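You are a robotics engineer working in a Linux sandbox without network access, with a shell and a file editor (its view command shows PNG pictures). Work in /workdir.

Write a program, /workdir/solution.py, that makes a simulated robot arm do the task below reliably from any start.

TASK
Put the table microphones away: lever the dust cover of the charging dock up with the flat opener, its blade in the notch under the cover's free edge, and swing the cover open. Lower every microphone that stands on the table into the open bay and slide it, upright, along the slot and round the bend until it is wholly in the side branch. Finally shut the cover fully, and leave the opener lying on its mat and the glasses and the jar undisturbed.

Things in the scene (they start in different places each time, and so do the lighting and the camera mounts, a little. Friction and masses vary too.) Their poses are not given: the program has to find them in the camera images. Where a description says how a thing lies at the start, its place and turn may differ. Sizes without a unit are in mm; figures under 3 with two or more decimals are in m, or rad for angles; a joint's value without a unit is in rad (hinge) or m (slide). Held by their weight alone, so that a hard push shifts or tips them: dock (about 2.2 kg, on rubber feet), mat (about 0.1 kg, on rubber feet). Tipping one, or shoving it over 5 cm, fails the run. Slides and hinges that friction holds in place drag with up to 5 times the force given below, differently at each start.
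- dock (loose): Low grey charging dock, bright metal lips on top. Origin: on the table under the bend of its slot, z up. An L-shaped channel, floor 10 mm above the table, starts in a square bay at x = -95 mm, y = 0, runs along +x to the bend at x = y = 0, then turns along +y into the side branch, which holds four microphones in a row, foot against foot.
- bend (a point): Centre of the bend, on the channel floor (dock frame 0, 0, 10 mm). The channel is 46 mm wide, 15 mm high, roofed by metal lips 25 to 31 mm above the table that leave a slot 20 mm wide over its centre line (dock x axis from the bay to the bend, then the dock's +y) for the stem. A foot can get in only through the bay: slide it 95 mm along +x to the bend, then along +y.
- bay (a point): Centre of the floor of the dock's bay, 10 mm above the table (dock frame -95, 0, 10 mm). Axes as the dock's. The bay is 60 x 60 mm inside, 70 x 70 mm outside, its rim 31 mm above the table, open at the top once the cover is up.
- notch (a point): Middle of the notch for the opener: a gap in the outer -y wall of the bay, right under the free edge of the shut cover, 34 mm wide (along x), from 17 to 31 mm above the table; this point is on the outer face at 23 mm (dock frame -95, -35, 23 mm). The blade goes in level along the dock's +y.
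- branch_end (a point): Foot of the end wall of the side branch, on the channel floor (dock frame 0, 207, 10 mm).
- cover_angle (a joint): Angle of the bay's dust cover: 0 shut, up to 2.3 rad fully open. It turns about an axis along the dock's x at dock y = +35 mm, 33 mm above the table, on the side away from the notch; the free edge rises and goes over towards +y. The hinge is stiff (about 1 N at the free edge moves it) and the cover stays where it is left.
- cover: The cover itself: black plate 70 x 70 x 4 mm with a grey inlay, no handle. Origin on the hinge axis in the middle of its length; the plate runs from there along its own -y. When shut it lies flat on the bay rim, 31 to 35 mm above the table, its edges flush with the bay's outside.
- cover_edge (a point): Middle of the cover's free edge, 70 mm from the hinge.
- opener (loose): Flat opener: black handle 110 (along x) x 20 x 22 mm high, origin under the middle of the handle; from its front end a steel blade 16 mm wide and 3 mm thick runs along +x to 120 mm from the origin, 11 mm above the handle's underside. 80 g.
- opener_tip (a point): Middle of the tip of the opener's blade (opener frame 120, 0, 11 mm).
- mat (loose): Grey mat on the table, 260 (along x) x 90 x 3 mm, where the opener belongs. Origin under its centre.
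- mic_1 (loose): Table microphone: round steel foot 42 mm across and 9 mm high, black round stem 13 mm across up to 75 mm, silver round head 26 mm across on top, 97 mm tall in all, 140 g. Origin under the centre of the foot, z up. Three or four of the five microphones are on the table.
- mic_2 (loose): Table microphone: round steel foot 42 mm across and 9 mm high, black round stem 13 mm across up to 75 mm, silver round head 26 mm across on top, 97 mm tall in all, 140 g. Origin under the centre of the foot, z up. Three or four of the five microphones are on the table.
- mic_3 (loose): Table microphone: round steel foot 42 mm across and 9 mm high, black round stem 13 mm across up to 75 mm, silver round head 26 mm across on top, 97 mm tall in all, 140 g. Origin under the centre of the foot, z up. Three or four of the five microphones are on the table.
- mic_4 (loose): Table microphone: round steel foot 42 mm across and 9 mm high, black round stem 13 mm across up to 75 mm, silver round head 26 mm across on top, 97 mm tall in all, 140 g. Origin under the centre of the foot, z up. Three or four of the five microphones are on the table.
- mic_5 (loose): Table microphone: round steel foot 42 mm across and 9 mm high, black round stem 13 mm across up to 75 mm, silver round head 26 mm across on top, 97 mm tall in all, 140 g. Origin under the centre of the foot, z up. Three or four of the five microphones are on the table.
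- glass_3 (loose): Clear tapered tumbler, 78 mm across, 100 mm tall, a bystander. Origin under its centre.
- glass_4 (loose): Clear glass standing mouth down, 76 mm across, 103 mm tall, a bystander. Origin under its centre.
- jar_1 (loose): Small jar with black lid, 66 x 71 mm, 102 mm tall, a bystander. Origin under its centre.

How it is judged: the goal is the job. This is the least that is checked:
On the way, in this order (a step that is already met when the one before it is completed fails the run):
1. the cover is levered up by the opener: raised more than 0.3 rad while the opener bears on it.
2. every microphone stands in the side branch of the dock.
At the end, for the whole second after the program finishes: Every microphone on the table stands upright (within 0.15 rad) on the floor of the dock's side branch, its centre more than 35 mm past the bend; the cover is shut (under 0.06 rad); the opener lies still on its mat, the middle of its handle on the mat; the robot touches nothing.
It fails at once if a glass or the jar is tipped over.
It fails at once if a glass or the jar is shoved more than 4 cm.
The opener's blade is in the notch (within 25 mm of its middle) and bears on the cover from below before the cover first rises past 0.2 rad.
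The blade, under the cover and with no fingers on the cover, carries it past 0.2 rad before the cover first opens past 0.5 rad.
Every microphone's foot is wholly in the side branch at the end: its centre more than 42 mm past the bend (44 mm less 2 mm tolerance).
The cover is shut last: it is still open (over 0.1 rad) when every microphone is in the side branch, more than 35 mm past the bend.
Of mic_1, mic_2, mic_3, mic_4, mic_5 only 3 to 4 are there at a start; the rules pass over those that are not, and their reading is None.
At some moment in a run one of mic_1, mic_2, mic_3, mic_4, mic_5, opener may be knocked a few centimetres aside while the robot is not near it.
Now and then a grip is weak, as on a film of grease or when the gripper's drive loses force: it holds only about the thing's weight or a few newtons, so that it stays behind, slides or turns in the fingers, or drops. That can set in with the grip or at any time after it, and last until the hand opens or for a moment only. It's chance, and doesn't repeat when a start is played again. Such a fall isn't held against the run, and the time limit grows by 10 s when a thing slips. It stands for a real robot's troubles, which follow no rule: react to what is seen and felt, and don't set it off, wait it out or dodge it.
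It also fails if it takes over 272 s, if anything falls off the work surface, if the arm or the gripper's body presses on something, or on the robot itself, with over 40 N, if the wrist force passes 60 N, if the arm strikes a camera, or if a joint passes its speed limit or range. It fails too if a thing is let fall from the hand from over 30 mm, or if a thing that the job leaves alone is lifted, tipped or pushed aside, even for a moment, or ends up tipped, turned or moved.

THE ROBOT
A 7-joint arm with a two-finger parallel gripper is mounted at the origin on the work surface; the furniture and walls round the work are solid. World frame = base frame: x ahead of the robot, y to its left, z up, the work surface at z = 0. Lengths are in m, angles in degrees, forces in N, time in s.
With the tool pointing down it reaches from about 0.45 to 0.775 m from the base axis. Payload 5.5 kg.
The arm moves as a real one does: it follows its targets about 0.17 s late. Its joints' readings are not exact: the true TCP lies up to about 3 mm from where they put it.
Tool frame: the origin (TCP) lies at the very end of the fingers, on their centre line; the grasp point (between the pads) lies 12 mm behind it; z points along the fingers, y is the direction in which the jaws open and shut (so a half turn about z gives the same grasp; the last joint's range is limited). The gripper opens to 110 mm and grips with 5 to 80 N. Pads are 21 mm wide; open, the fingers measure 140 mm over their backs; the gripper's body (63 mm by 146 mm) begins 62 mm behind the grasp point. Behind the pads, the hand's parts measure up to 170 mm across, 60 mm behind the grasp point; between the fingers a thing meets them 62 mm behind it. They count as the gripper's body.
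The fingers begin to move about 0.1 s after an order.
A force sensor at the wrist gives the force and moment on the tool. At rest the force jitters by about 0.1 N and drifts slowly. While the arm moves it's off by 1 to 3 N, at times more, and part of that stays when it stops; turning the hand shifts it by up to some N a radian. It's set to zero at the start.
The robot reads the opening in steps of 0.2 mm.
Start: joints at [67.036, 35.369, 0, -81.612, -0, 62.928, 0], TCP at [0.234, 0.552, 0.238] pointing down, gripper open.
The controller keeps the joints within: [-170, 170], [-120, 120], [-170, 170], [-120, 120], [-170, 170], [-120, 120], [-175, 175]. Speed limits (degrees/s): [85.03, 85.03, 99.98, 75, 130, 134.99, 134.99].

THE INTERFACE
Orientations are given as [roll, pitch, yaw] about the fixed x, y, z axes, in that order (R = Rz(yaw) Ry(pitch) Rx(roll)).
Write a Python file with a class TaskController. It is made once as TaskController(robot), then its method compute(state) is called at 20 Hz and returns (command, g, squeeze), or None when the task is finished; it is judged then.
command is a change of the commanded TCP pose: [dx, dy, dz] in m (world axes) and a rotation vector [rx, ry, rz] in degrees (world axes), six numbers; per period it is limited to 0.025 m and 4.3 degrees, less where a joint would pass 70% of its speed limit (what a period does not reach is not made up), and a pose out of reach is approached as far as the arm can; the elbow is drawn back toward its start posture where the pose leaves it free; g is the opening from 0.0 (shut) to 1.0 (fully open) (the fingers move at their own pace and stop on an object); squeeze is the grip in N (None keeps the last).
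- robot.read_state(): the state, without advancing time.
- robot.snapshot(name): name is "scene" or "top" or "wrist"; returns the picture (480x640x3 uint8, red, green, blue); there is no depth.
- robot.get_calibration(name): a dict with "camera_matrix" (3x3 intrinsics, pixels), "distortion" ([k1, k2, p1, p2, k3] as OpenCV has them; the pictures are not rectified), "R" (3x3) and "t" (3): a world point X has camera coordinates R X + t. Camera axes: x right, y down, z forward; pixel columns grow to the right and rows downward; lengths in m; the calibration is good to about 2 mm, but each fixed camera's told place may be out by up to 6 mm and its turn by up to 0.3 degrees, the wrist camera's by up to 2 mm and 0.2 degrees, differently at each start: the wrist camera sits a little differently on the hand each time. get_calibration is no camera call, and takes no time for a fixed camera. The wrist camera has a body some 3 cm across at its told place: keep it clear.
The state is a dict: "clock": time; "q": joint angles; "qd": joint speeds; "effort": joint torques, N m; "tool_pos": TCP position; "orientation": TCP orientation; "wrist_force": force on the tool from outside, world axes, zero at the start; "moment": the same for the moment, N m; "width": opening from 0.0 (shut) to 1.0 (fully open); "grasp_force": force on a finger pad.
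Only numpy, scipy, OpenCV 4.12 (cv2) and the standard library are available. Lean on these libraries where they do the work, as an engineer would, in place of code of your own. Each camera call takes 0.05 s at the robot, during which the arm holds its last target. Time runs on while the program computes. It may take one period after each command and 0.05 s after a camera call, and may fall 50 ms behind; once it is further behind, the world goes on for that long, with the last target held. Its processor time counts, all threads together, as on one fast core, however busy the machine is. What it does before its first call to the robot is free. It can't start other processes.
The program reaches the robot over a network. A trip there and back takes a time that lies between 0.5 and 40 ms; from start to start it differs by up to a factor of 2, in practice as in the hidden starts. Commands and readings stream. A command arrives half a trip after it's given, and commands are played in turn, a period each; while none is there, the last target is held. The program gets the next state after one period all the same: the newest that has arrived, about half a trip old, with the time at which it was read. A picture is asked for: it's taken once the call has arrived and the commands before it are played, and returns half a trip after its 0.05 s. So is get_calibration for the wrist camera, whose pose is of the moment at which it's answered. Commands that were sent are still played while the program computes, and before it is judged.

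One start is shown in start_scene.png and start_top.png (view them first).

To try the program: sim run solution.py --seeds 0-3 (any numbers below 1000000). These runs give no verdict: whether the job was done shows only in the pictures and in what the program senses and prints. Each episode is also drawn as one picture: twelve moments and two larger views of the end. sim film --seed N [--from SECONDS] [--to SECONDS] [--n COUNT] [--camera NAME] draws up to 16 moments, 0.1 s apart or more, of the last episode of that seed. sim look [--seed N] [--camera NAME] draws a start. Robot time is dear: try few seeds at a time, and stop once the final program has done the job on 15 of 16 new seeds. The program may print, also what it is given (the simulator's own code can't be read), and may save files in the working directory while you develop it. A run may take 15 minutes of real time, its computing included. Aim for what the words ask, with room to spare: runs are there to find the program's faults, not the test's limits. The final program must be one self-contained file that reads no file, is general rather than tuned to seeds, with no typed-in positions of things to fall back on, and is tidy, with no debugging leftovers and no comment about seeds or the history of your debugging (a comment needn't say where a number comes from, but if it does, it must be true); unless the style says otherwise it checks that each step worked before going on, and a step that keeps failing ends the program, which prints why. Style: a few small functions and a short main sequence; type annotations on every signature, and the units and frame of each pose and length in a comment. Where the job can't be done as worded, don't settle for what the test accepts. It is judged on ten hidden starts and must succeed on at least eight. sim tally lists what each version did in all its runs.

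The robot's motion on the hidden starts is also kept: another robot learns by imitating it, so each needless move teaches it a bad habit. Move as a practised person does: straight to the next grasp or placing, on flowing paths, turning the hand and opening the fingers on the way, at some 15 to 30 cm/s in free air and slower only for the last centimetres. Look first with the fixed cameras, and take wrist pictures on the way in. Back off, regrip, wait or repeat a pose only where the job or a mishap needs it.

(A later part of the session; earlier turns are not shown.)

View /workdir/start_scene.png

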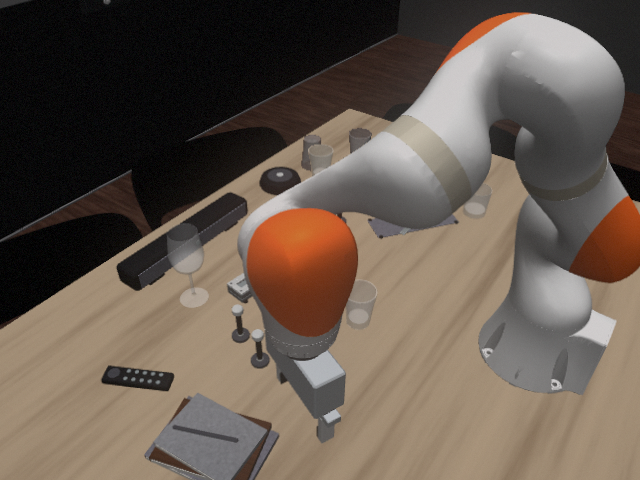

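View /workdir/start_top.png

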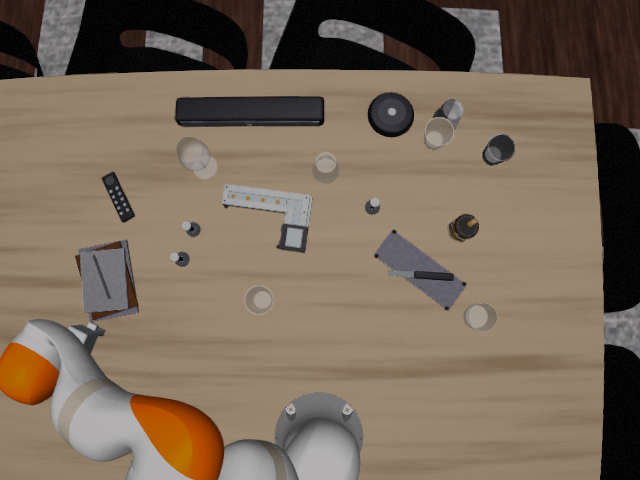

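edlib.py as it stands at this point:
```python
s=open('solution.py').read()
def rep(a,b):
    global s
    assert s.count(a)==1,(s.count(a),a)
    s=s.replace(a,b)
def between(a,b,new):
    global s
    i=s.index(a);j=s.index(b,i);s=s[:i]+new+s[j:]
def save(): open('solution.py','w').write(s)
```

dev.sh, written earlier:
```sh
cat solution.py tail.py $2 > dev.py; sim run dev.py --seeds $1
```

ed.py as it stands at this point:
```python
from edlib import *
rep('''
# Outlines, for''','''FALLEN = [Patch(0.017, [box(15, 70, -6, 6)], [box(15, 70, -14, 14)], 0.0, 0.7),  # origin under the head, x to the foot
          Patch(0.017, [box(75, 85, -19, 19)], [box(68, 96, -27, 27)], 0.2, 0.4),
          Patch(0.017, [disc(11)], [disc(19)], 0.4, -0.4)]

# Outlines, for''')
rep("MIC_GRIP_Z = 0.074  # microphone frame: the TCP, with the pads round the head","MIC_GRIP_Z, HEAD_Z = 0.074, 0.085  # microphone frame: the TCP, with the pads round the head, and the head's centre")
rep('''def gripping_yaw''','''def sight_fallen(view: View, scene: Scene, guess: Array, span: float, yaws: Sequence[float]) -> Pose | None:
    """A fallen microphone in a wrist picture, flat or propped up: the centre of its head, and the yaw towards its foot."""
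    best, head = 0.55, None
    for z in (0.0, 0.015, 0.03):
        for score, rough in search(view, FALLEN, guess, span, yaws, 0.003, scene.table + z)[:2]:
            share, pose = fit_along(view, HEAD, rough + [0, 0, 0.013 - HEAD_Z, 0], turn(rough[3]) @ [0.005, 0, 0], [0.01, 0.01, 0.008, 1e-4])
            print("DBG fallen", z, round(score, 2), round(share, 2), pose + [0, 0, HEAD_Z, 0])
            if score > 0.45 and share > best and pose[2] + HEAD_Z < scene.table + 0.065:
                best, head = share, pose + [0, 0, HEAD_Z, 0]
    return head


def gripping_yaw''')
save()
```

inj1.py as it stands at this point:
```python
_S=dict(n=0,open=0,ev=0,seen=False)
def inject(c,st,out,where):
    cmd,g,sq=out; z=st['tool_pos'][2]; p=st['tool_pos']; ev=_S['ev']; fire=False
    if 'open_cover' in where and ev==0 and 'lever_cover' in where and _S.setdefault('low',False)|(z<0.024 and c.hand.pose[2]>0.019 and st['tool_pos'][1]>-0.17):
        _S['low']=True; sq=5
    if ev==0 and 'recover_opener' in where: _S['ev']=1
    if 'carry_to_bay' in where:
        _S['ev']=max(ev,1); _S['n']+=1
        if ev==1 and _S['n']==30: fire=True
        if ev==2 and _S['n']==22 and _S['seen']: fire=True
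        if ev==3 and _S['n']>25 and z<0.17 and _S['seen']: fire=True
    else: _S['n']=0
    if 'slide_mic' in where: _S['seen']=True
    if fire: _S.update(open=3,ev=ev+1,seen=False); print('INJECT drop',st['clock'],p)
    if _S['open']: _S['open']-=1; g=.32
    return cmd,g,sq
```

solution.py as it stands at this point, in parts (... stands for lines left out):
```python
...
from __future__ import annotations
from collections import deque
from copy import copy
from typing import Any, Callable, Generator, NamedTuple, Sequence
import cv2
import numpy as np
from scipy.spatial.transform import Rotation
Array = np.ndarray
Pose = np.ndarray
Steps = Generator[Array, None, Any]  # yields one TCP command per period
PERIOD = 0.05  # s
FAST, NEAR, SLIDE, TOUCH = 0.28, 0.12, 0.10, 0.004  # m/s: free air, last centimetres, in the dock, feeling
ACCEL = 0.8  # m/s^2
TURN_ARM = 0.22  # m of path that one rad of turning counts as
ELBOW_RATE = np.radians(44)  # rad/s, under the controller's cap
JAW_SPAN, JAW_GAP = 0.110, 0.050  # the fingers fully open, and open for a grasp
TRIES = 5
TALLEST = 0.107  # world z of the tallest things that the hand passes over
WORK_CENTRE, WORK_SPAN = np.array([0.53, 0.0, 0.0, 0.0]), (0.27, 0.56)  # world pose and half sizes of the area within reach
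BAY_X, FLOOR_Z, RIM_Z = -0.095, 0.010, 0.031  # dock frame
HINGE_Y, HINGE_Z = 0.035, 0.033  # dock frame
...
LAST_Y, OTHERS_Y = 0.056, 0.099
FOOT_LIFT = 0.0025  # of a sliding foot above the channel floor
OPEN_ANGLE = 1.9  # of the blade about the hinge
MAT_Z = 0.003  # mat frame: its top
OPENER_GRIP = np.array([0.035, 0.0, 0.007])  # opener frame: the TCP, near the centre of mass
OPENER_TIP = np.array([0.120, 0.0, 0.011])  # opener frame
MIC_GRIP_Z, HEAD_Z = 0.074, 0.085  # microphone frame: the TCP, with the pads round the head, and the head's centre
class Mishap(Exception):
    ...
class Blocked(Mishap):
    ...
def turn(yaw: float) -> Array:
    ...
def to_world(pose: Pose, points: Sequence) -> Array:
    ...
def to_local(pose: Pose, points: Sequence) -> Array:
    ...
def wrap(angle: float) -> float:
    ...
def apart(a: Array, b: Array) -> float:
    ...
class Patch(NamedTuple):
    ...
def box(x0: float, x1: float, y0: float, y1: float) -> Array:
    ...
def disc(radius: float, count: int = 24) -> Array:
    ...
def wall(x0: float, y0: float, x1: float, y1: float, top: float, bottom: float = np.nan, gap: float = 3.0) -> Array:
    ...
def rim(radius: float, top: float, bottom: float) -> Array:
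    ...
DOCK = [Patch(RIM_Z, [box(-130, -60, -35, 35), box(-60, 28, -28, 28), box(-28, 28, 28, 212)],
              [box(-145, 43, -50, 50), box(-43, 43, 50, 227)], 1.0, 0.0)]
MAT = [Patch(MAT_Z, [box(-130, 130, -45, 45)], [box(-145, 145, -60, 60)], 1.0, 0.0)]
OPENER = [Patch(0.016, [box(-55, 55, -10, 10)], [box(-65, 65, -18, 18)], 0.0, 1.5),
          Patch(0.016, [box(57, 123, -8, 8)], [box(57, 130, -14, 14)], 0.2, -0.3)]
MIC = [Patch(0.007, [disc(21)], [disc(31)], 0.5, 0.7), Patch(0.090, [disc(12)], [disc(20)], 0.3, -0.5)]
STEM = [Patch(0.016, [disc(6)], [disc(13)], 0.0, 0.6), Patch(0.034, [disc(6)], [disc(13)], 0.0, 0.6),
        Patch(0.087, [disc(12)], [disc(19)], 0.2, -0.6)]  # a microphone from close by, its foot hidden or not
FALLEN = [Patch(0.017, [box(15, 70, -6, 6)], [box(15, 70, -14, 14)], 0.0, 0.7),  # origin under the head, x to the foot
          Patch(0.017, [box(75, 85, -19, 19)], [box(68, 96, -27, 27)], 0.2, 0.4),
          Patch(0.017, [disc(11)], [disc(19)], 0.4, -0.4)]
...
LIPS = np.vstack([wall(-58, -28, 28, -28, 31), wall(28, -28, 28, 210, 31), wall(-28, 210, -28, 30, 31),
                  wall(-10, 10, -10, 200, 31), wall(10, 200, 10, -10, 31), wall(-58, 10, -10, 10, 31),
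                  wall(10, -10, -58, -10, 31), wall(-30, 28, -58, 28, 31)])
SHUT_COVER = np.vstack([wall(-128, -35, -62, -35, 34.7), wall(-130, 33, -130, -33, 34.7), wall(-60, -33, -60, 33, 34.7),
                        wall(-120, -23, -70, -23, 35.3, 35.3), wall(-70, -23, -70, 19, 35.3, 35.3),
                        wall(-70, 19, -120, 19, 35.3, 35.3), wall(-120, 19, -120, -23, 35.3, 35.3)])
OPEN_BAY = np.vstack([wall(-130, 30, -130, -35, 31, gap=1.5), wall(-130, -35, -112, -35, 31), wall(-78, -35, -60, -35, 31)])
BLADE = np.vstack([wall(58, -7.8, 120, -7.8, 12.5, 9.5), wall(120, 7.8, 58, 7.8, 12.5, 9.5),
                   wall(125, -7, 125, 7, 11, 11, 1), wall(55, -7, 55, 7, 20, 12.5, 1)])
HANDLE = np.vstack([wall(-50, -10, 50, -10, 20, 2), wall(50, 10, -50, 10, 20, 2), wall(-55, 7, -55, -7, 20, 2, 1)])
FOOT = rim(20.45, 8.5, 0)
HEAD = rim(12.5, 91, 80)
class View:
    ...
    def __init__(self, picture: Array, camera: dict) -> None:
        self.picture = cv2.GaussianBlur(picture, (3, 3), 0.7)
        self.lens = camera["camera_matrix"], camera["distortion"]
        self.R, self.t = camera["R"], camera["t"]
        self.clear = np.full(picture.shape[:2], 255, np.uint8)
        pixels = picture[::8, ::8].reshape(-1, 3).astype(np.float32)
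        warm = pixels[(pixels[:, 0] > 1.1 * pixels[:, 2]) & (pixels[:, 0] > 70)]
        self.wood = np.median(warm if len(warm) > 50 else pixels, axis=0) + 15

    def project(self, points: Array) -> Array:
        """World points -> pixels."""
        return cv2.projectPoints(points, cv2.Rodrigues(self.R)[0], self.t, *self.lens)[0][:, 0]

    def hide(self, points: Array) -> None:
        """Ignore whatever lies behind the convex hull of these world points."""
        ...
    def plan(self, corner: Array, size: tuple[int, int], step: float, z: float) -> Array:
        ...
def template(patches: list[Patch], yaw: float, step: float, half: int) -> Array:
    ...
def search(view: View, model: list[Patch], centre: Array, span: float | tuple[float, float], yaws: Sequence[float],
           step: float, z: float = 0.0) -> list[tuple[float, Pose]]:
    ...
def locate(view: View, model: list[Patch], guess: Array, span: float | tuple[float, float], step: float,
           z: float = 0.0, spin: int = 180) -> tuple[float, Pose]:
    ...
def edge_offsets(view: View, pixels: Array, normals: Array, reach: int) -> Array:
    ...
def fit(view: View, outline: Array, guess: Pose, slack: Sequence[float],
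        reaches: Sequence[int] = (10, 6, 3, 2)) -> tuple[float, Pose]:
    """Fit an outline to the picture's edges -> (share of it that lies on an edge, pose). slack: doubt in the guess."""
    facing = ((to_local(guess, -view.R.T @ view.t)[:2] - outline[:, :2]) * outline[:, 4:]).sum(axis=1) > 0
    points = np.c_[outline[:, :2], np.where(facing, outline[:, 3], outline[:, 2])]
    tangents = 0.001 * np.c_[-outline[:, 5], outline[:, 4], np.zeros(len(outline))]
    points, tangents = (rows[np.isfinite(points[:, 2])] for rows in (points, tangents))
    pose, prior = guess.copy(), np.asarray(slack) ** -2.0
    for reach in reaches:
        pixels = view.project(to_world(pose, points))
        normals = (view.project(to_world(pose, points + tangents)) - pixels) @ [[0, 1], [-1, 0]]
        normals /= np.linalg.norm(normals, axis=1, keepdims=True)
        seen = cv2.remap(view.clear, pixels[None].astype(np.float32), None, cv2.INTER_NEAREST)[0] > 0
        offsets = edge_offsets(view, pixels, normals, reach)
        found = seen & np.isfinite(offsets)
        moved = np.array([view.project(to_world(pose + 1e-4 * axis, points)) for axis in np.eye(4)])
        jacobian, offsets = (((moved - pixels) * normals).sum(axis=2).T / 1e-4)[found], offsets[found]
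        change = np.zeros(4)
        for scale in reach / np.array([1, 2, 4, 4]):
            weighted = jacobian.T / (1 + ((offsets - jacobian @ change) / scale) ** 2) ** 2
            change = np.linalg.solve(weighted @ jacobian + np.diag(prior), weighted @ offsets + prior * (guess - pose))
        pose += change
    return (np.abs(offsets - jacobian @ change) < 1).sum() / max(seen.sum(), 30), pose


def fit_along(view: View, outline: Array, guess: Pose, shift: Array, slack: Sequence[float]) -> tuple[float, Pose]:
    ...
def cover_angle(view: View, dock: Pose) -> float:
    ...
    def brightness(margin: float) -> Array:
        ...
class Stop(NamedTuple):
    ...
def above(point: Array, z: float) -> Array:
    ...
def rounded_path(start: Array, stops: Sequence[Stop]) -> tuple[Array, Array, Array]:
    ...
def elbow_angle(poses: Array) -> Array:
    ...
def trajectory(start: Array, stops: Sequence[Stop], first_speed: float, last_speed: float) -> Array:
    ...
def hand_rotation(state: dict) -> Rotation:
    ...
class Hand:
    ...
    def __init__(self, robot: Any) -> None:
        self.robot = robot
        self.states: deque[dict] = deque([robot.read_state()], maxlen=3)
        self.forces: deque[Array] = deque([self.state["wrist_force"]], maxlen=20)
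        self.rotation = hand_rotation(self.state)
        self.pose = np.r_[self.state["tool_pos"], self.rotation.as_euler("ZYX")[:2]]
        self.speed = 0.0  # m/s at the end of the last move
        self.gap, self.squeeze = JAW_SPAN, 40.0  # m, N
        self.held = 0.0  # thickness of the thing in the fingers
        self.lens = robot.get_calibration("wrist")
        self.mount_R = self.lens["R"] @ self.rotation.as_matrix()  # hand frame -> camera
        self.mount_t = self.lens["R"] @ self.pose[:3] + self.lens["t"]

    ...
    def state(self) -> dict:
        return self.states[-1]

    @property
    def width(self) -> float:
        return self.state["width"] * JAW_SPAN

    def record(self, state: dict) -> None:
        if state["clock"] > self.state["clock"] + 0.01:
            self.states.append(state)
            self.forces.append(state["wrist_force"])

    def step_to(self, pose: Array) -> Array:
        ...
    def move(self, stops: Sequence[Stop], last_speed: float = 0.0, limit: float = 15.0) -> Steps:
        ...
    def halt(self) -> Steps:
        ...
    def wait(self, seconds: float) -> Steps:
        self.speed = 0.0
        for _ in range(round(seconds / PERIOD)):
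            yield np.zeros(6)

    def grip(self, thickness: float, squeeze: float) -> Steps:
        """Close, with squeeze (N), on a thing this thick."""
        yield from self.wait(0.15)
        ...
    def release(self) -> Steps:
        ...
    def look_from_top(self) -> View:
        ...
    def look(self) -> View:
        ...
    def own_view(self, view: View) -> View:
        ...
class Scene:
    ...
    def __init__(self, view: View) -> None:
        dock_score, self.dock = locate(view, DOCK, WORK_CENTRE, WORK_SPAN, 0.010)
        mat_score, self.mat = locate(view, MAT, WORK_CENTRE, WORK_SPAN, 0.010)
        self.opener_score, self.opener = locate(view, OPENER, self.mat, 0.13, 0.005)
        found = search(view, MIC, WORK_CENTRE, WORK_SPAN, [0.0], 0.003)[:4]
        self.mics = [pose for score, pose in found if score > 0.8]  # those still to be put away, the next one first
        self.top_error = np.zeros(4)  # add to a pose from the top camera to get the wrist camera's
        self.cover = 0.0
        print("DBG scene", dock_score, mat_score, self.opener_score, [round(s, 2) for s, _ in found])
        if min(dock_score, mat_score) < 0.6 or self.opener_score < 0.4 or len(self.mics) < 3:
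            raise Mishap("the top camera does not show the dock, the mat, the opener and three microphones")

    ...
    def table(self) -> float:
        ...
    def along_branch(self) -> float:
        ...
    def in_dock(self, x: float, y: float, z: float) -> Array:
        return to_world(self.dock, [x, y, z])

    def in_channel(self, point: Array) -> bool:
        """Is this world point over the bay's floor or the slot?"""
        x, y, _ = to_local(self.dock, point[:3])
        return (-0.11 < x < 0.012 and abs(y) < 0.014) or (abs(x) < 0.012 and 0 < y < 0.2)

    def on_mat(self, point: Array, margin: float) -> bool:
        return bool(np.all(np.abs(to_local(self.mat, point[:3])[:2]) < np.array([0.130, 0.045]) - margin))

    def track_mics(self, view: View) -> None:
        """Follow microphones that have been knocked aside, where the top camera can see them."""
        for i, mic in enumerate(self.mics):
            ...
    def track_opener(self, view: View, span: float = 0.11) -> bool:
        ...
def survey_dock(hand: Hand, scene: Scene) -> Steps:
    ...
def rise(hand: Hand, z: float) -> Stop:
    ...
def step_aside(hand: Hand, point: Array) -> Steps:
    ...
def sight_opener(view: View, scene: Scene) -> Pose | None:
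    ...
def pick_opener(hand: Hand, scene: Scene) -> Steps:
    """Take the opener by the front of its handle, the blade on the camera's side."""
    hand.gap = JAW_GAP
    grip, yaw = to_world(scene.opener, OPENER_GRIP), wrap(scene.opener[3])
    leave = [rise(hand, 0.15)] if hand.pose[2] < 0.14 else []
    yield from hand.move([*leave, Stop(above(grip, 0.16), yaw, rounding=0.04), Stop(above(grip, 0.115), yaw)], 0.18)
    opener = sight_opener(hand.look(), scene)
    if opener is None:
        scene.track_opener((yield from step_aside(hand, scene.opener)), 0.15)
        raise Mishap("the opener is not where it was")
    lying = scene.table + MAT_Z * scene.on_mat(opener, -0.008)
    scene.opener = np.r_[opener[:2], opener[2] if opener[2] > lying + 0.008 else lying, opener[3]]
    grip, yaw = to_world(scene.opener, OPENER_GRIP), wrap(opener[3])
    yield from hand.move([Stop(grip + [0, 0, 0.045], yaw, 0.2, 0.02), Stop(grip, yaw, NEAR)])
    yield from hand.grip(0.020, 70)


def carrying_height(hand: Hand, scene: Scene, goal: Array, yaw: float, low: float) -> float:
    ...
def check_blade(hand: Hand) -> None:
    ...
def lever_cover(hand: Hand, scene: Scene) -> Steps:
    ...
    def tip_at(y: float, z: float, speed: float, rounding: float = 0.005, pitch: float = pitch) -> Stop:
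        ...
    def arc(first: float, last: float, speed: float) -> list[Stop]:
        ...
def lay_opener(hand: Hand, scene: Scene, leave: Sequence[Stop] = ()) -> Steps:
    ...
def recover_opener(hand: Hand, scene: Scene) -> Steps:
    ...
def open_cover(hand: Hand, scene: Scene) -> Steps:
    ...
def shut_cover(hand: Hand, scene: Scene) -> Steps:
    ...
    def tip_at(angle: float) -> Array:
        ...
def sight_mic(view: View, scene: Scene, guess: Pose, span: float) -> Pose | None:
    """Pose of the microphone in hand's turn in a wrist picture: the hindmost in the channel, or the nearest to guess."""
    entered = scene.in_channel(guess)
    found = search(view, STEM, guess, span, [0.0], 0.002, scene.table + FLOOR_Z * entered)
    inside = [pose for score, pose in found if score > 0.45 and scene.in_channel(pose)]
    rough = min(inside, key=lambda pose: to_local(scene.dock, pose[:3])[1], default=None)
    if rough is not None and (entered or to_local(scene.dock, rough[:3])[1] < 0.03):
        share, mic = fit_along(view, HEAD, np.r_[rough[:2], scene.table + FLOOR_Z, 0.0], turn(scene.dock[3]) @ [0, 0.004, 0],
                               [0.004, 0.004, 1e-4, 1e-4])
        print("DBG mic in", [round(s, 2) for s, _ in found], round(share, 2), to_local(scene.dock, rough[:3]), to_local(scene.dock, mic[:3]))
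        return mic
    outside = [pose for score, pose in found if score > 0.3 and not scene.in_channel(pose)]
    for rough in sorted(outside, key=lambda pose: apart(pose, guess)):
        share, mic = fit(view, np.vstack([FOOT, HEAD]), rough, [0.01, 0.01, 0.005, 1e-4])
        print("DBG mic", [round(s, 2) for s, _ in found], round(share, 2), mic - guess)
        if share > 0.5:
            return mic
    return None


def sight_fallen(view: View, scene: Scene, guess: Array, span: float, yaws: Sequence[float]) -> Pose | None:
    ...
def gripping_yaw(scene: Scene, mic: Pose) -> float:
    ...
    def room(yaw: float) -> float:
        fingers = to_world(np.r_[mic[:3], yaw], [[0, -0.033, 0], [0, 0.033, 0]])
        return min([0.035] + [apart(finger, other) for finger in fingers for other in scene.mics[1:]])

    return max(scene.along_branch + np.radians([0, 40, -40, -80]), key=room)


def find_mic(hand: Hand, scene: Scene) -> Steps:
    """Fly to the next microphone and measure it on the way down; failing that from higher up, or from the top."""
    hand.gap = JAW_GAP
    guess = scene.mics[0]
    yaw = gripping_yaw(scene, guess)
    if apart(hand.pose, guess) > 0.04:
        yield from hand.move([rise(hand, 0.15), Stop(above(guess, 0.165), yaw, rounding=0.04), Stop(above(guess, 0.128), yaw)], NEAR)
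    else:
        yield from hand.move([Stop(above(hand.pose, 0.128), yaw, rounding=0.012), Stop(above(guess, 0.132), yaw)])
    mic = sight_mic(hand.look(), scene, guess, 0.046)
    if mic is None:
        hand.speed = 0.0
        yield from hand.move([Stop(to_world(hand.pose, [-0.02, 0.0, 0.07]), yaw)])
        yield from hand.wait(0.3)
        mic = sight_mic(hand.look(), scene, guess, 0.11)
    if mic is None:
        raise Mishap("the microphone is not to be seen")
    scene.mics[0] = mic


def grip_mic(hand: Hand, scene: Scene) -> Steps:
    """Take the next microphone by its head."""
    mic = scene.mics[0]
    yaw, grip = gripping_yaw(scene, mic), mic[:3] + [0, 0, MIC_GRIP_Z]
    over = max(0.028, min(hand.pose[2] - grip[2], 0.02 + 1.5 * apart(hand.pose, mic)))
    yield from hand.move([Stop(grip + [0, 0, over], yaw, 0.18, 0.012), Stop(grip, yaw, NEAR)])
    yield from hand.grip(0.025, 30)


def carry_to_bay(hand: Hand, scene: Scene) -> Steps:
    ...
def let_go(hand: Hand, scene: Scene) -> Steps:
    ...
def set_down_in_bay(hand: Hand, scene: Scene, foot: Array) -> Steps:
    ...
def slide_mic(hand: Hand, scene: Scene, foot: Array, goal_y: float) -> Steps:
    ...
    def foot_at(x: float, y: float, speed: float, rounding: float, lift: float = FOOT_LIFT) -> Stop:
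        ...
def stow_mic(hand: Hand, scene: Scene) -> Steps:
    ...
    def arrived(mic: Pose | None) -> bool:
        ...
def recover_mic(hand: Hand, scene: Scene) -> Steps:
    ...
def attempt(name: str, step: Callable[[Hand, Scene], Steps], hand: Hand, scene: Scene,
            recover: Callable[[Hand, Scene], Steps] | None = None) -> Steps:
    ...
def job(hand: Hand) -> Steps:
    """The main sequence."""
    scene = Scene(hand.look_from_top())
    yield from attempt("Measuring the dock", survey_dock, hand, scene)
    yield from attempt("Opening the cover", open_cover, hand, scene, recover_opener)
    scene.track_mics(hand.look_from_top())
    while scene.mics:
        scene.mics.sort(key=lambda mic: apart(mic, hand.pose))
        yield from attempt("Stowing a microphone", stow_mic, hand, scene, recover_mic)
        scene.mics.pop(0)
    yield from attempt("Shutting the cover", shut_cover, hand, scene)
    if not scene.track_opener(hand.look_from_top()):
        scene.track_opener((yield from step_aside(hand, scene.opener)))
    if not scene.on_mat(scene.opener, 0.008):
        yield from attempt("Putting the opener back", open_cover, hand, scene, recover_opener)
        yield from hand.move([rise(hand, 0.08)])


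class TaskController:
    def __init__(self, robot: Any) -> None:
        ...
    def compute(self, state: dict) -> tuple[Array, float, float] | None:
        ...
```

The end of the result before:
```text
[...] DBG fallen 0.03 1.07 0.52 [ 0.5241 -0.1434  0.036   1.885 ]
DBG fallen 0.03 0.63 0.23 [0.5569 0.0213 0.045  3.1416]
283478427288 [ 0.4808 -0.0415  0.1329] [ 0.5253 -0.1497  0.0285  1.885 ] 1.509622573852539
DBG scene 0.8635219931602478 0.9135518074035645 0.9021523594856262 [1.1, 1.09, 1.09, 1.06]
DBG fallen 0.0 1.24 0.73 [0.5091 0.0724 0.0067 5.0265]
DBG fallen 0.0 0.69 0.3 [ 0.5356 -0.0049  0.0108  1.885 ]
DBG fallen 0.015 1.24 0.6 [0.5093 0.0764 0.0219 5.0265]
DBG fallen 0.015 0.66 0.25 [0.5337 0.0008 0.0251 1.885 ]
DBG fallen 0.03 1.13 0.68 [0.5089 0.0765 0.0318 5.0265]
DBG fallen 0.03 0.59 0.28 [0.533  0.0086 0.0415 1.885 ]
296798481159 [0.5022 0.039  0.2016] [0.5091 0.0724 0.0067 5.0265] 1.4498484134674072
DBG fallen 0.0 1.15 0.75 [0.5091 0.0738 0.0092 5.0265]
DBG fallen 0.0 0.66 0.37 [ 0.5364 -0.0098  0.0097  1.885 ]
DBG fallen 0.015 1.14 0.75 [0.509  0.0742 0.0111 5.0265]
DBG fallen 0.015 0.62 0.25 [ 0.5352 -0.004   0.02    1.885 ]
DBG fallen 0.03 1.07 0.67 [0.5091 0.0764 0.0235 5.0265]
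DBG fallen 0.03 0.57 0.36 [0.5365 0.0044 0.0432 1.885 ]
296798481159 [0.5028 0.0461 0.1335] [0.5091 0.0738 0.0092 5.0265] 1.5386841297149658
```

```bash
cd /workdir; cat > ed.py <<'E'
from edlib import *
between('def sight_fallen','def gripping_yaw','''def sight_fallen(view: View, scene: Scene, guess: Pose, span: float) -> Pose | None:
    """A fallen microphone: a point on the line of sight to its head's centre, and the yaw towards its foot."""
    score, rough = locate(view, FALLEN, guess, span, 0.004, scene.table + 0.01)
    share, pose = fit_along(view, HEAD, rough + [0, 0, 0.013 - HEAD_Z, 0], turn(rough[3]) @ [0.005, 0, 0], [0.01, 0.01, 0.008, 1e-4])
    print("DBG fallen", round(score, 2), round(share, 2), pose + [0, 0, HEAD_Z, 0])
    return pose + [0, 0, HEAD_Z, 0] if score > 0.7 and share > 0.4 else None


''')
rep('''        self.R, self.t = camera["R"], camera["t"]
''','''        self.R, self.t = camera["R"], camera["t"]
''')
rep('''    def project(self''','''    @property
    def eye(self) -> Array:
        """The camera's place."""
        return -self.R.T @ self.t

    def project(self''')
rep("to_local(guess, -view.R.T @ view.t)","to_local(guess, view.eye)")
rep('''    def on_mat(''','''    def fingers_fit(self, grip: Array, yaw: float, gap: float) -> bool:
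        """Can the fingers, this far open, come down to this world TCP without landing on the dock?"""
        tips = [[x, side * (gap / 2 + y), 0] for x in (-0.013, 0.013) for y in (0, 0.017) for side in (-1, 1)]
        tips = to_local(self.dock, to_world(np.r_[grip, yaw], tips))
        return not any(z < RIM_Z + 0.004 and np.all((part.min(axis=0) < [x, y]) & ([x, y] < part.max(axis=0)))
                       for x, y, z in tips for part in DOCK[0].inside)

    def on_mat(''')
rep("        self.cover = 0.0\n","        self.cover = 0.0  # its angle\n        self.free_spot = self.mics[0] if self.mics else WORK_CENTRE  # where the microphone in hand's turn stood\n")
between('def find_mic','def grip_mic','''def measure_fallen(hand: Hand, scene: Scene, head: Pose, yaw: float) -> Steps:
    """A fallen microphone may be propped up: cross two lines of sight to get its head's centre (world)."""
    normal, moment = np.zeros((3, 3)), np.zeros(3)
    for side in (0.06, 0.0):
        yield from hand.move([Stop(above(head, 0.135) + turn(yaw) @ [0, side, 0], yaw)])
        yield from hand.wait(0.2)
        view = hand.look()
        head = sight_fallen(view, scene, head, 0.04)
        if head is None:
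            raise Mishap("the fallen microphone has rolled on")
        ray = (head[:3] - view.eye) / np.linalg.norm(head[:3] - view.eye)
        across = np.eye(3) - np.outer(ray, ray)
        normal, moment = normal + across, moment + across @ view.eye
    z = np.clip(np.linalg.solve(normal, moment)[2], scene.table + 0.013, scene.table + 0.06)
    print("DBG triangulated", np.linalg.solve(normal, moment))
    return view.eye + ray * (z - view.eye[2]) / ray[2]


def stand_up(hand: Hand, scene: Scene, fallen: Pose) -> Steps:
    """Pinch a fallen microphone's head so lightly that it swings foot down, and set it down where it stood before."""
    handy = np.arctan2(fallen[1], fallen[0]) + np.radians(60)  # the middle of the yaws that the last joint allows well
    yaw = handy + wrap(2 * (fallen[3] - handy)) / 2
    grip = (yield from measure_fallen(hand, scene, fallen, yaw)) - [0, 0, 0.008]
    yaws = [yaw + skew for skew in np.radians([0, 15, -15, 30, -30]) if scene.fingers_fit(grip, yaw + skew, 0.038)]
    if not yaws:
        raise Mishap("the fallen microphone lies too close to the dock for the fingers")
    hand.gap = 0.038
    yield from hand.move([Stop(above(grip, 0.105), yaws[0], NEAR, 0.01), Stop(grip + [0, 0, 0.03], yaws[0], NEAR), Stop(grip, yaws[0], 0.05)], limit=8)
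    yield from hand.grip(0.025, 5)
    yield from hand.move([Stop(above(grip, 0.2), yaws[0], 0.15)])
    hand.look()
    hand.squeeze, spot = 20.0, scene.free_spot
    pitch = np.copysign(0.35, np.cos(fallen[3] - yaw))  # makes up for the last of the swing, which friction stops
    yaw = np.arctan2(spot[1], spot[0]) + np.pi / 2
    yield from hand.move([Stop(above(spot, 0.2), yaw, rounding=0.03, pitch=pitch), Stop(above(spot, 0.11), yaw, pitch=pitch)], NEAR)
    hand.squeeze = 5.0
    hand.look()
    yield from hand.move([Stop(above(spot, scene.table + HEAD_Z - 0.005), yaw, 0.05, pitch=pitch)], limit=20)
    yield from let_go(hand, scene)
    yield from hand.wait(0.5)


def search_from_top(hand: Hand, scene: Scene) -> Steps:
    """Look for the next microphone, standing or fallen, on the whole table."""
    view = yield from step_aside(hand, scene.mics[0])
    standing = [pose for score, pose in search(view, MIC, WORK_CENTRE, WORK_SPAN, [0.0], 0.003) if score > 0.8]
    strays = [pose for pose in standing if not scene.in_channel(pose) and all(apart(pose, mic) > 0.03 for mic in scene.mics[1:])]
    pose = strays[0] if strays else locate(view, FALLEN, scene.mics[0], 0.25, 0.005)[1]
    scene.mics[0] = np.r_[pose[:2], 0.0, 0.0] + scene.top_error


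def find_mic(hand: Hand, scene: Scene) -> Steps:
    """Fly to the next microphone and measure it on the way down. If it is not there, look more widely."""
    hand.gap = JAW_GAP
    guess, mic = scene.mics[0], None
    yaw = gripping_yaw(scene, guess)
    if apart(hand.pose, guess) > 0.04:
        yield from hand.move([rise(hand, 0.15), Stop(above(guess, 0.165), yaw, rounding=0.04), Stop(above(guess, 0.128), yaw)], NEAR)
    elif hand.pose[2] < 0.128:
        yield from hand.move([Stop(above(hand.pose, 0.128), yaw, rounding=0.012), Stop(above(guess, 0.132), yaw)])
    if hand.pose[2] < 0.15:
        mic = sight_mic(hand.look(), scene, guess, 0.046)
    if mic is None:
        hand.speed = 0.0
        yield from hand.move([Stop(above(to_world(hand.pose, [-0.02, 0.0, 0.0]), 0.21), yaw)])
        yield from hand.wait(0.5)
        view = hand.look()
        fallen = sight_fallen(view, scene, guess, 0.12)
        if fallen is not None:
            yield from stand_up(hand, scene, fallen)
            raise Mishap("it had fallen over, and has been stood up")
        mic = sight_mic(view, scene, guess, 0.12)
    if mic is None:
        yield from search_from_top(hand, scene)
        raise Mishap("it was not where it was expected")
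    scene.mics[0] = mic


''')
rep('''        print("DBG mic in", [round(s, 2) for s, _ in found], round(share, 2), to_local(scene.dock, rough[:3]), to_local(scene.dock, mic[:3]))
        return mic
''','''        print("DBG mic in", [round(s, 2) for s, _ in found], round(share, 2), to_local(scene.dock, rough[:3]), to_local(scene.dock, mic[:3]))
        if share > 0.4:
            return mic
''')
rep('''        print("DBG mic", [round''','''        if share > .3: print("DBG mic", [round''')
rep('''    mic = scene.mics[0]
    yaw, grip = gripping''','''    mic = scene.mics[0]
    if apart(mic, scene.free_spot) < 0.1 and not scene.in_channel(mic):
        scene.free_spot = mic
    yaw, grip = gripping''')
rep('''        yield from attempt("Stowing''','''        scene.free_spot = scene.mics[0]
        yield from attempt("Stowing''')
rep("self.free_spot = self.mics[0] if self.mics else WORK_CENTRE  # where the microphone in hand's turn stood","self.free_spot = WORK_CENTRE  # where the microphone now being stowed has stood")
rep("TRIES = 5","TRIES = 7")
# opener grip clear of the dock
rep('''    grip, yaw = to_world(scene.opener, OPENER_GRIP), wrap(opener[3])
''','''    yaw = wrap(opener[3])
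    grips = [to_world(scene.opener, OPENER_GRIP - [back, 0, 0]) for back in (0.0, 0.035, 0.07)]
    grip = next((grip for grip in grips if scene.fingers_fit(grip, yaw, hand.gap)), None)
    if grip is None:
        raise Mishap("the opener lies too close to the dock for the fingers")
''')
rep('''        for _ in range(round(seconds / PERIOD)):
            yield np.zeros(6)
''','''        for _ in range(round(seconds / PERIOD)):
            yield np.zeros(6)
        resting = np.abs(self.state["qd"]).max() < 0.3
        if resting and np.linalg.norm(self.state["tool_pos"] - self.pose[:3]) > 0.003:  # the controller cut a command short
            self.take_target_from_reading()
''')
rep('''        self.rotation = hand_rotation(self.state)
        self.pose = np.r_[self.state["tool_pos"], self.rotation.as_euler("ZYX")[:2]]
''','''        self.take_target_from_reading()
''')
rep('''    def record(self''','''    def take_target_from_reading(self) -> None:
        self.rotation = hand_rotation(self.state)
        self.pose = np.r_[self.state["tool_pos"], self.rotation.as_euler("ZYX")[:2]]

    def record(self''')
save()
E
python3 ed.py; cat > inj1.py <<'E'
_S=dict(n=0,open=0,ev=0,seen=False,k=0)
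def inject(c,st,out,where):
    cmd,g,sq=out; z=st['tool_pos'][2]; p=st['tool_pos']; ev=_S['ev']; fire=False
    if ev==0 and 'lever_cover' in where and z>0.062 and st['tool_pos'][1]>-0.16 and _S['k']>30: _S['low']=True
    if 'lever_cover' in where: _S['k']+=1
    if ev==0 and _S.get('low') and g==0: sq=5
    if ev==0 and _S.get('low') and g>0: _S['ev']=1
    if 'carry_to_bay' in where:
        _S['ev']=max(ev,1); _S['n']+=1
        if ev==1 and _S['n']==30: fire=True
        if ev==2 and _S['n']==22 and _S['seen']: fire=True
        if ev==3 and _S['n']>25 and z<0.17 and _S['seen']: fire=True
    else: _S['n']=0
    if 'slide_mic' in where: _S['seen']=True
    if fire: _S.update(open=3,ev=ev+1,seen=False); print('INJECT drop',st['clock'],p)
    if _S['open']: _S['open']-=1; g=.32
    return cmd,g,sq
E
time sh dev.sh 5-6 inj1.py
```

```text
seed 5: stopped at 81.98 s: the force at the wrist passed 60 N (81.98 s, 1.86 s of it while the program computed)
  peaks (forces smoothed over 0.04 s; joint_speed as a share of its limit): {'wrist_N': 63.28, 'joint_speed': 0.55}
  printed:
    DBG scene 0.8498411774635315 0.9206827282905579 0.9270411729812622 [1.11, 1.07, 1.04, 0.65]
    DBG dock 0.9781021897810219 [ 0.5781  0.0829 -0.0002 -0.0873] [ 0.0041  0.0029 -0.0002  0.0174]
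    DBG opener 1.16 0.96 [ 0.426  -0.28    0.0024 -4.9095] [ 0.0019 -0.002   0.0026  0.0123]
    DBG blade 0.85 [ 0.0006 -0.0002  0.0011]
    DBG cover 0.5
    DBG cover 1.9000000000000001
    DBG mic [0.61] 0.78 [ 0.0003  0.0003 -0.001  -0.    ]
    INJECT drop 16.575 [ 0.5435 -0.0049  0.193 ]
    Stowing a microphone, at 17.2 s: it slipped out of the fingers.
    DBG fallen 1.1 0.77 [0.409  0.0516 0.0317 0.3491]
    DBG fallen 1.07 0.67 [0.4079 0.0508 0.0339 0.3142]
    DBG fallen 1.07 0.67 [0.4088 0.0532 0.0369 0.2793]
    DBG triangulated [0.4097 0.0539 0.0408]
    Stowing a microphone, at 28.6 s: it had fallen over, and has been stood up.
    DBG mic [0.58] 0.78 [ 0.0023 -0.0022 -0.0009  0.    ]
    DBG dock 0.96 [ 0.0005  0.0002 -0.0021  0.0022]
    DBG foot 0.83 [-0.0006  0.0017 -0.0736]
    DBG mic in [0.69] 0.85 [0.002  0.0842 0.01  ] [0.001  0.0889 0.01  ]
    Stowing a microphone, at 36.2 s: it has stayed behind in the channel.
    DBG mic in [0.67, 0.17, 0.09] 0.92 [0.0018 0.0862 0.01  ] [0.0012 0.0895 0.01  ]
    DBG mic in [0.65] 0.82 [0.0011 0.0941 0.01  ] [0.0004 0.098  0.01  ]
    DBG mic [0.62] 0.74 [-0.0039  0.001  -0.0012 -0.    ]
    INJECT drop 42.325 [0.5353 0.3347 0.193 ]
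    Stowing a microphone, at 42.9 s: it slipped out of the fingers.
    DBG fallen 1.38 0.68 [0.4027 0.2411 0.0099 0.0349]
    DBG fallen 1.39 0.7 [0.4001 0.2379 0.0074 0.    ]
    DBG fallen 1.48 0.65 [0.4004 0.2402 0.0078 0.    ]
    DBG triangulated [0.4031 0.2408 0.0167]
    Stowing a microphone, at 55.6 s: it had fallen over, and has been stood up.
    DBG mic [0.58] 0.79 [ 0.0101 -0.0081  0.0015  0.    ]
    DBG dock 0.58 [ 0.0032 -0.0028 -0.0042  0.0099]
    DBG foot 0.83 [-0.0009  0.0017 -0.074 ]
    Stowing a microphone, at 60.9 s: something is in the way.
    DBG mic in [0.61, 0.44, 0.44] 0.83 [-0.0976 -0.005   0.01  ] [-0.0973 -0.0019  0.01  ]
    DBG mic in [0.74] 0.57 [-0.0003  0.088   0.01  ] [-0.0012  0.0922  0.01  ]
    Stowing a microphone, at 66.2 s: it has stayed behind in the channel.
    DBG mic in [0.69, 0.19, 0.07] 0.77 [-0.0006  0.092   0.01  ] [-0.0012  0.094   0.01  ]
    DBG mic [0.67] 0.79 [-0.004  -0.0002 -0.0006  0.    ]
    DBG dock 0.65 [ 0.0001 -0.0007 -0.0013 -0.006 ]
    DBG foot 0.8 [-0.0012  0.0019 -0.0742]
    Stowing a microphone, at 72.3 s: something is in the way.
    DBG dock 0.65 [-0.      0.0002 -0.0013  0.0025]
    DBG foot 0.42 [-0.0041  0.0079 -0.0723]
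    Stowing a microphone, at 75.1 s: it has shifted in the fingers.
    DBG mic in [0.6, 0.47, 0.45] 0.57 [-0.0945 -0.0061  0.01  ] [-0.0939 -0.0033  0.01  ]
    DBG mic in [0.76] 0.48 [-0.0005  0.047   0.01  ] [-0.0017  0.0504  0.01  ]
seed 6: ran (95.25 s, 4.39 s of it while the program computed)
  peaks (forces smoothed over 0.04 s; joint_speed as a share of its limit): {'wrist_N': 8.92, 'joint_speed': 0.59}
  printed:
    DBG scene 0.8531769514083862 0.8985632658004761 0.9051676392555237 [0.98, 0.97, 0.95, 0.94]
    DBG dock 0.9765625 [ 0.5753 -0.033   0.0018 -0.0472] [ 0.0043  0.      0.0018 -0.0123]
    DBG opener 1.26 0.99 [ 0.5001 -0.3045  0.0037 -4.5349] [-0.0022  0.0025  0.0019  0.0029]
    DBG blade 1.0 [ 0.001  -0.0009  0.0016]
    DBG cover 0.5
    DBG cover 0.8000000000000002
    Opening the cover, at 9.4 s: the cover did not swing open.
    DBG opener 1.12 0.95 [ 0.508  -0.2792  0.0033  1.0828] [ 0.0007 -0.0022 -0.0015  0.0007]
    DBG blade 1.0 [ 0.0008 -0.0007  0.0017]
    DBG cover 0.7250000000000001
    DBG cover 1.9000000000000001
    DBG mic [0.62] 0.88 [-0.0004  0.0011 -0.0006  0.    ]
    Stowing a microphone, at 23.5 s: it slipped out of the fingers.
    DBG fallen 0.44 0.37 [ 0.5448 -0.2156  0.0247 -1.9897]
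    DBG mic [0.66, 0.5, 0.48, 0.06, 0.06, 0.05, 0.05] 0.34 [-0.1169  0.0566  0.0014 -0.    ]
    Stowing a microphone, at 27.6 s: it was not where it was expected.
    DBG mic [0.6] 0.87 [-0.002   0.0005 -0.0009  0.    ]
    INJECT drop 32.3167 [ 0.556  -0.1446  0.1931]
    Stowing a microphone, at 32.9 s: it slipped out of the fingers.
    DBG fallen 1.1 0.62 [ 0.5303 -0.1624  0.0152  1.85  ]
    DBG fallen 1.06 0.68 [ 0.5335 -0.1624  0.0089  1.8151]
    DBG fallen 1.06 0.62 [ 0.5299 -0.161   0.0143  1.85  ]
    DBG triangulated [ 0.5292 -0.1598  0.0199]
    Stowing a microphone, at 43.4 s: it had fallen over, and has been stood up.
    DBG mic [0.58] 0.86 [ 0.0017 -0.0005  0.0002  0.    ]
    DBG dock 0.97 [-0.0011  0.0023  0.0009 -0.0007]
    DBG foot 0.78 [ 0.0002 -0.0003 -0.0737]
    DBG mic in [0.67] 0.83 [-0.0006  0.096   0.01  ] [-0.0006  0.098   0.01  ]
    DBG mic [0.61, 0.05] 0.89 [-0.0019  0.0025  0.0005  0.    ]
    INJECT drop 54.2917 [ 0.6266 -0.0588  0.1928]
    Stowing a microphone, at 54.9 s: it slipped out of the fingers.
    DBG fallen 1.0 0.65 [ 0.4652 -0.0079  0.0284 -0.3142]
    DBG fallen 1.0 0.77 [ 0.4593 -0.0109  0.0183 -0.3491]
    DBG fallen 1.03 0.68 [ 0.4612 -0.0093  0.021  -0.3142]
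    DBG triangulated [ 0.4625 -0.0094  0.0256]
    Stowing a microphone, at 59.7 s: the fallen microphone lies too close to the dock for the fingers.
    DBG mic in [0.72, 0.61, 0.38] 0.27 [-0.0297  0.0107  0.01  ] [-0.0291  0.0135  0.01  ]
    DBG fallen 1.0 0.65 [ 0.4653 -0.0076  0.0294 -0.3142]
    DBG fallen 1.0 0.73 [ 0.4594 -0.0108  0.0185 -0.3491]
    DBG fallen 1.03 0.68 [ 0.4614 -0.0094  0.0215 -0.3142]
    DBG triangulated [ 0.4625 -0.0094  0.0256]
    Stowing a microphone, at 66.4 s: the fallen microphone lies too close to the dock for the fingers.
    DBG mic in [0.72, 0.61, 0.38] 0.32 [-0.0297  0.0107  0.01  ] [-0.0292  0.0135  0.01  ]
    DBG fallen 1.0 0.63 [ 0.4654 -0.0076  0.0296 -0.3142]
    DBG fallen 1.0 0.72 [ 0.4594 -0.0109  0.0183 -0.3491]
    DBG fallen 1.03 0.72 [ 0.4614 -0.0093  0.0213 -0.3142]
    DBG triangulated [ 0.4626 -0.0094  0.0258]
    Stowing a microphone, at 73.1 s: the fallen microphone lies too close to the dock for the fingers.
    DBG mic in [0.72, 0.61, 0.38] 0.27 [-0.0297  0.0107  0.01  ] [-0.0291  0.0135  0.01  ]
    DBG fallen 1.0 0.65 [ 0.4627 -0.0073  0.0277 -0.3142]
    DBG fallen 1.02 0.77 [ 0.4598 -0.0109  0.0191 -0.3491]
    DBG fallen 1.02 0.72 [ 0.4612 -0.0093  0.021  -0.3142]
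    DBG triangulated [ 0.4628 -0.0094  0.0262]
    Stowing a microphone, at 80.0 s: the fallen microphone lies too close to the dock for the fingers.
    DBG mic in [0.72, 0.61, 0.38] 0.28 [-0.0297  0.0107  0.01  ] [-0.0291  0.0135  0.01  ]
    DBG fallen 1.0 0.63 [ 0.4654 -0.0076  0.0294 -0.3142]
    DBG fallen 1.0 0.72 [ 0.4595 -0.0109  0.0186 -0.3491]
    DBG fallen 1.03 0.67 [ 0.4615 -0.0094  0.0215 -0.3142]
    DBG triangulated [ 0.4626 -0.0095  0.0257]
    Stowing a microphone, at 87.0 s: the fallen microphone lies too close to the dock for the fingers.
    DBG mic in [0.72, 0.61, 0.38] 0.28 [-0.0297  0.0107  0.01  ] [-0.0291  0.0135  0.01  ]
    DBG fallen 1.0 0.62 [ 0.4654 -0.0076  0.0297 -0.3142]
    DBG fallen 1.0 0.75 [ 0.4593 -0.0109  0.0182 -0.3491]
    DBG fallen 1.03 0.7 [ 0.4613 -0.0093  0.0211 -0.3142]
    DBG triangulated [ 0.4625 -0.0094  0.0255]
    Stowing a microphone, at 93.8 s: the fallen microphone lies too close to the dock for the fingers.
    Stopped: stowing a microphone failed 7 times.
    /workdir/d/run_697520963457.pkl
seed 5 drawn, picture: /workdir/pics/film_26_5.png
seed 6 drawn, picture: /workdir/pics/film_26_6.png
2 run

real	4m4.672s
user	0m0.070s
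sys	0m0.004s
```

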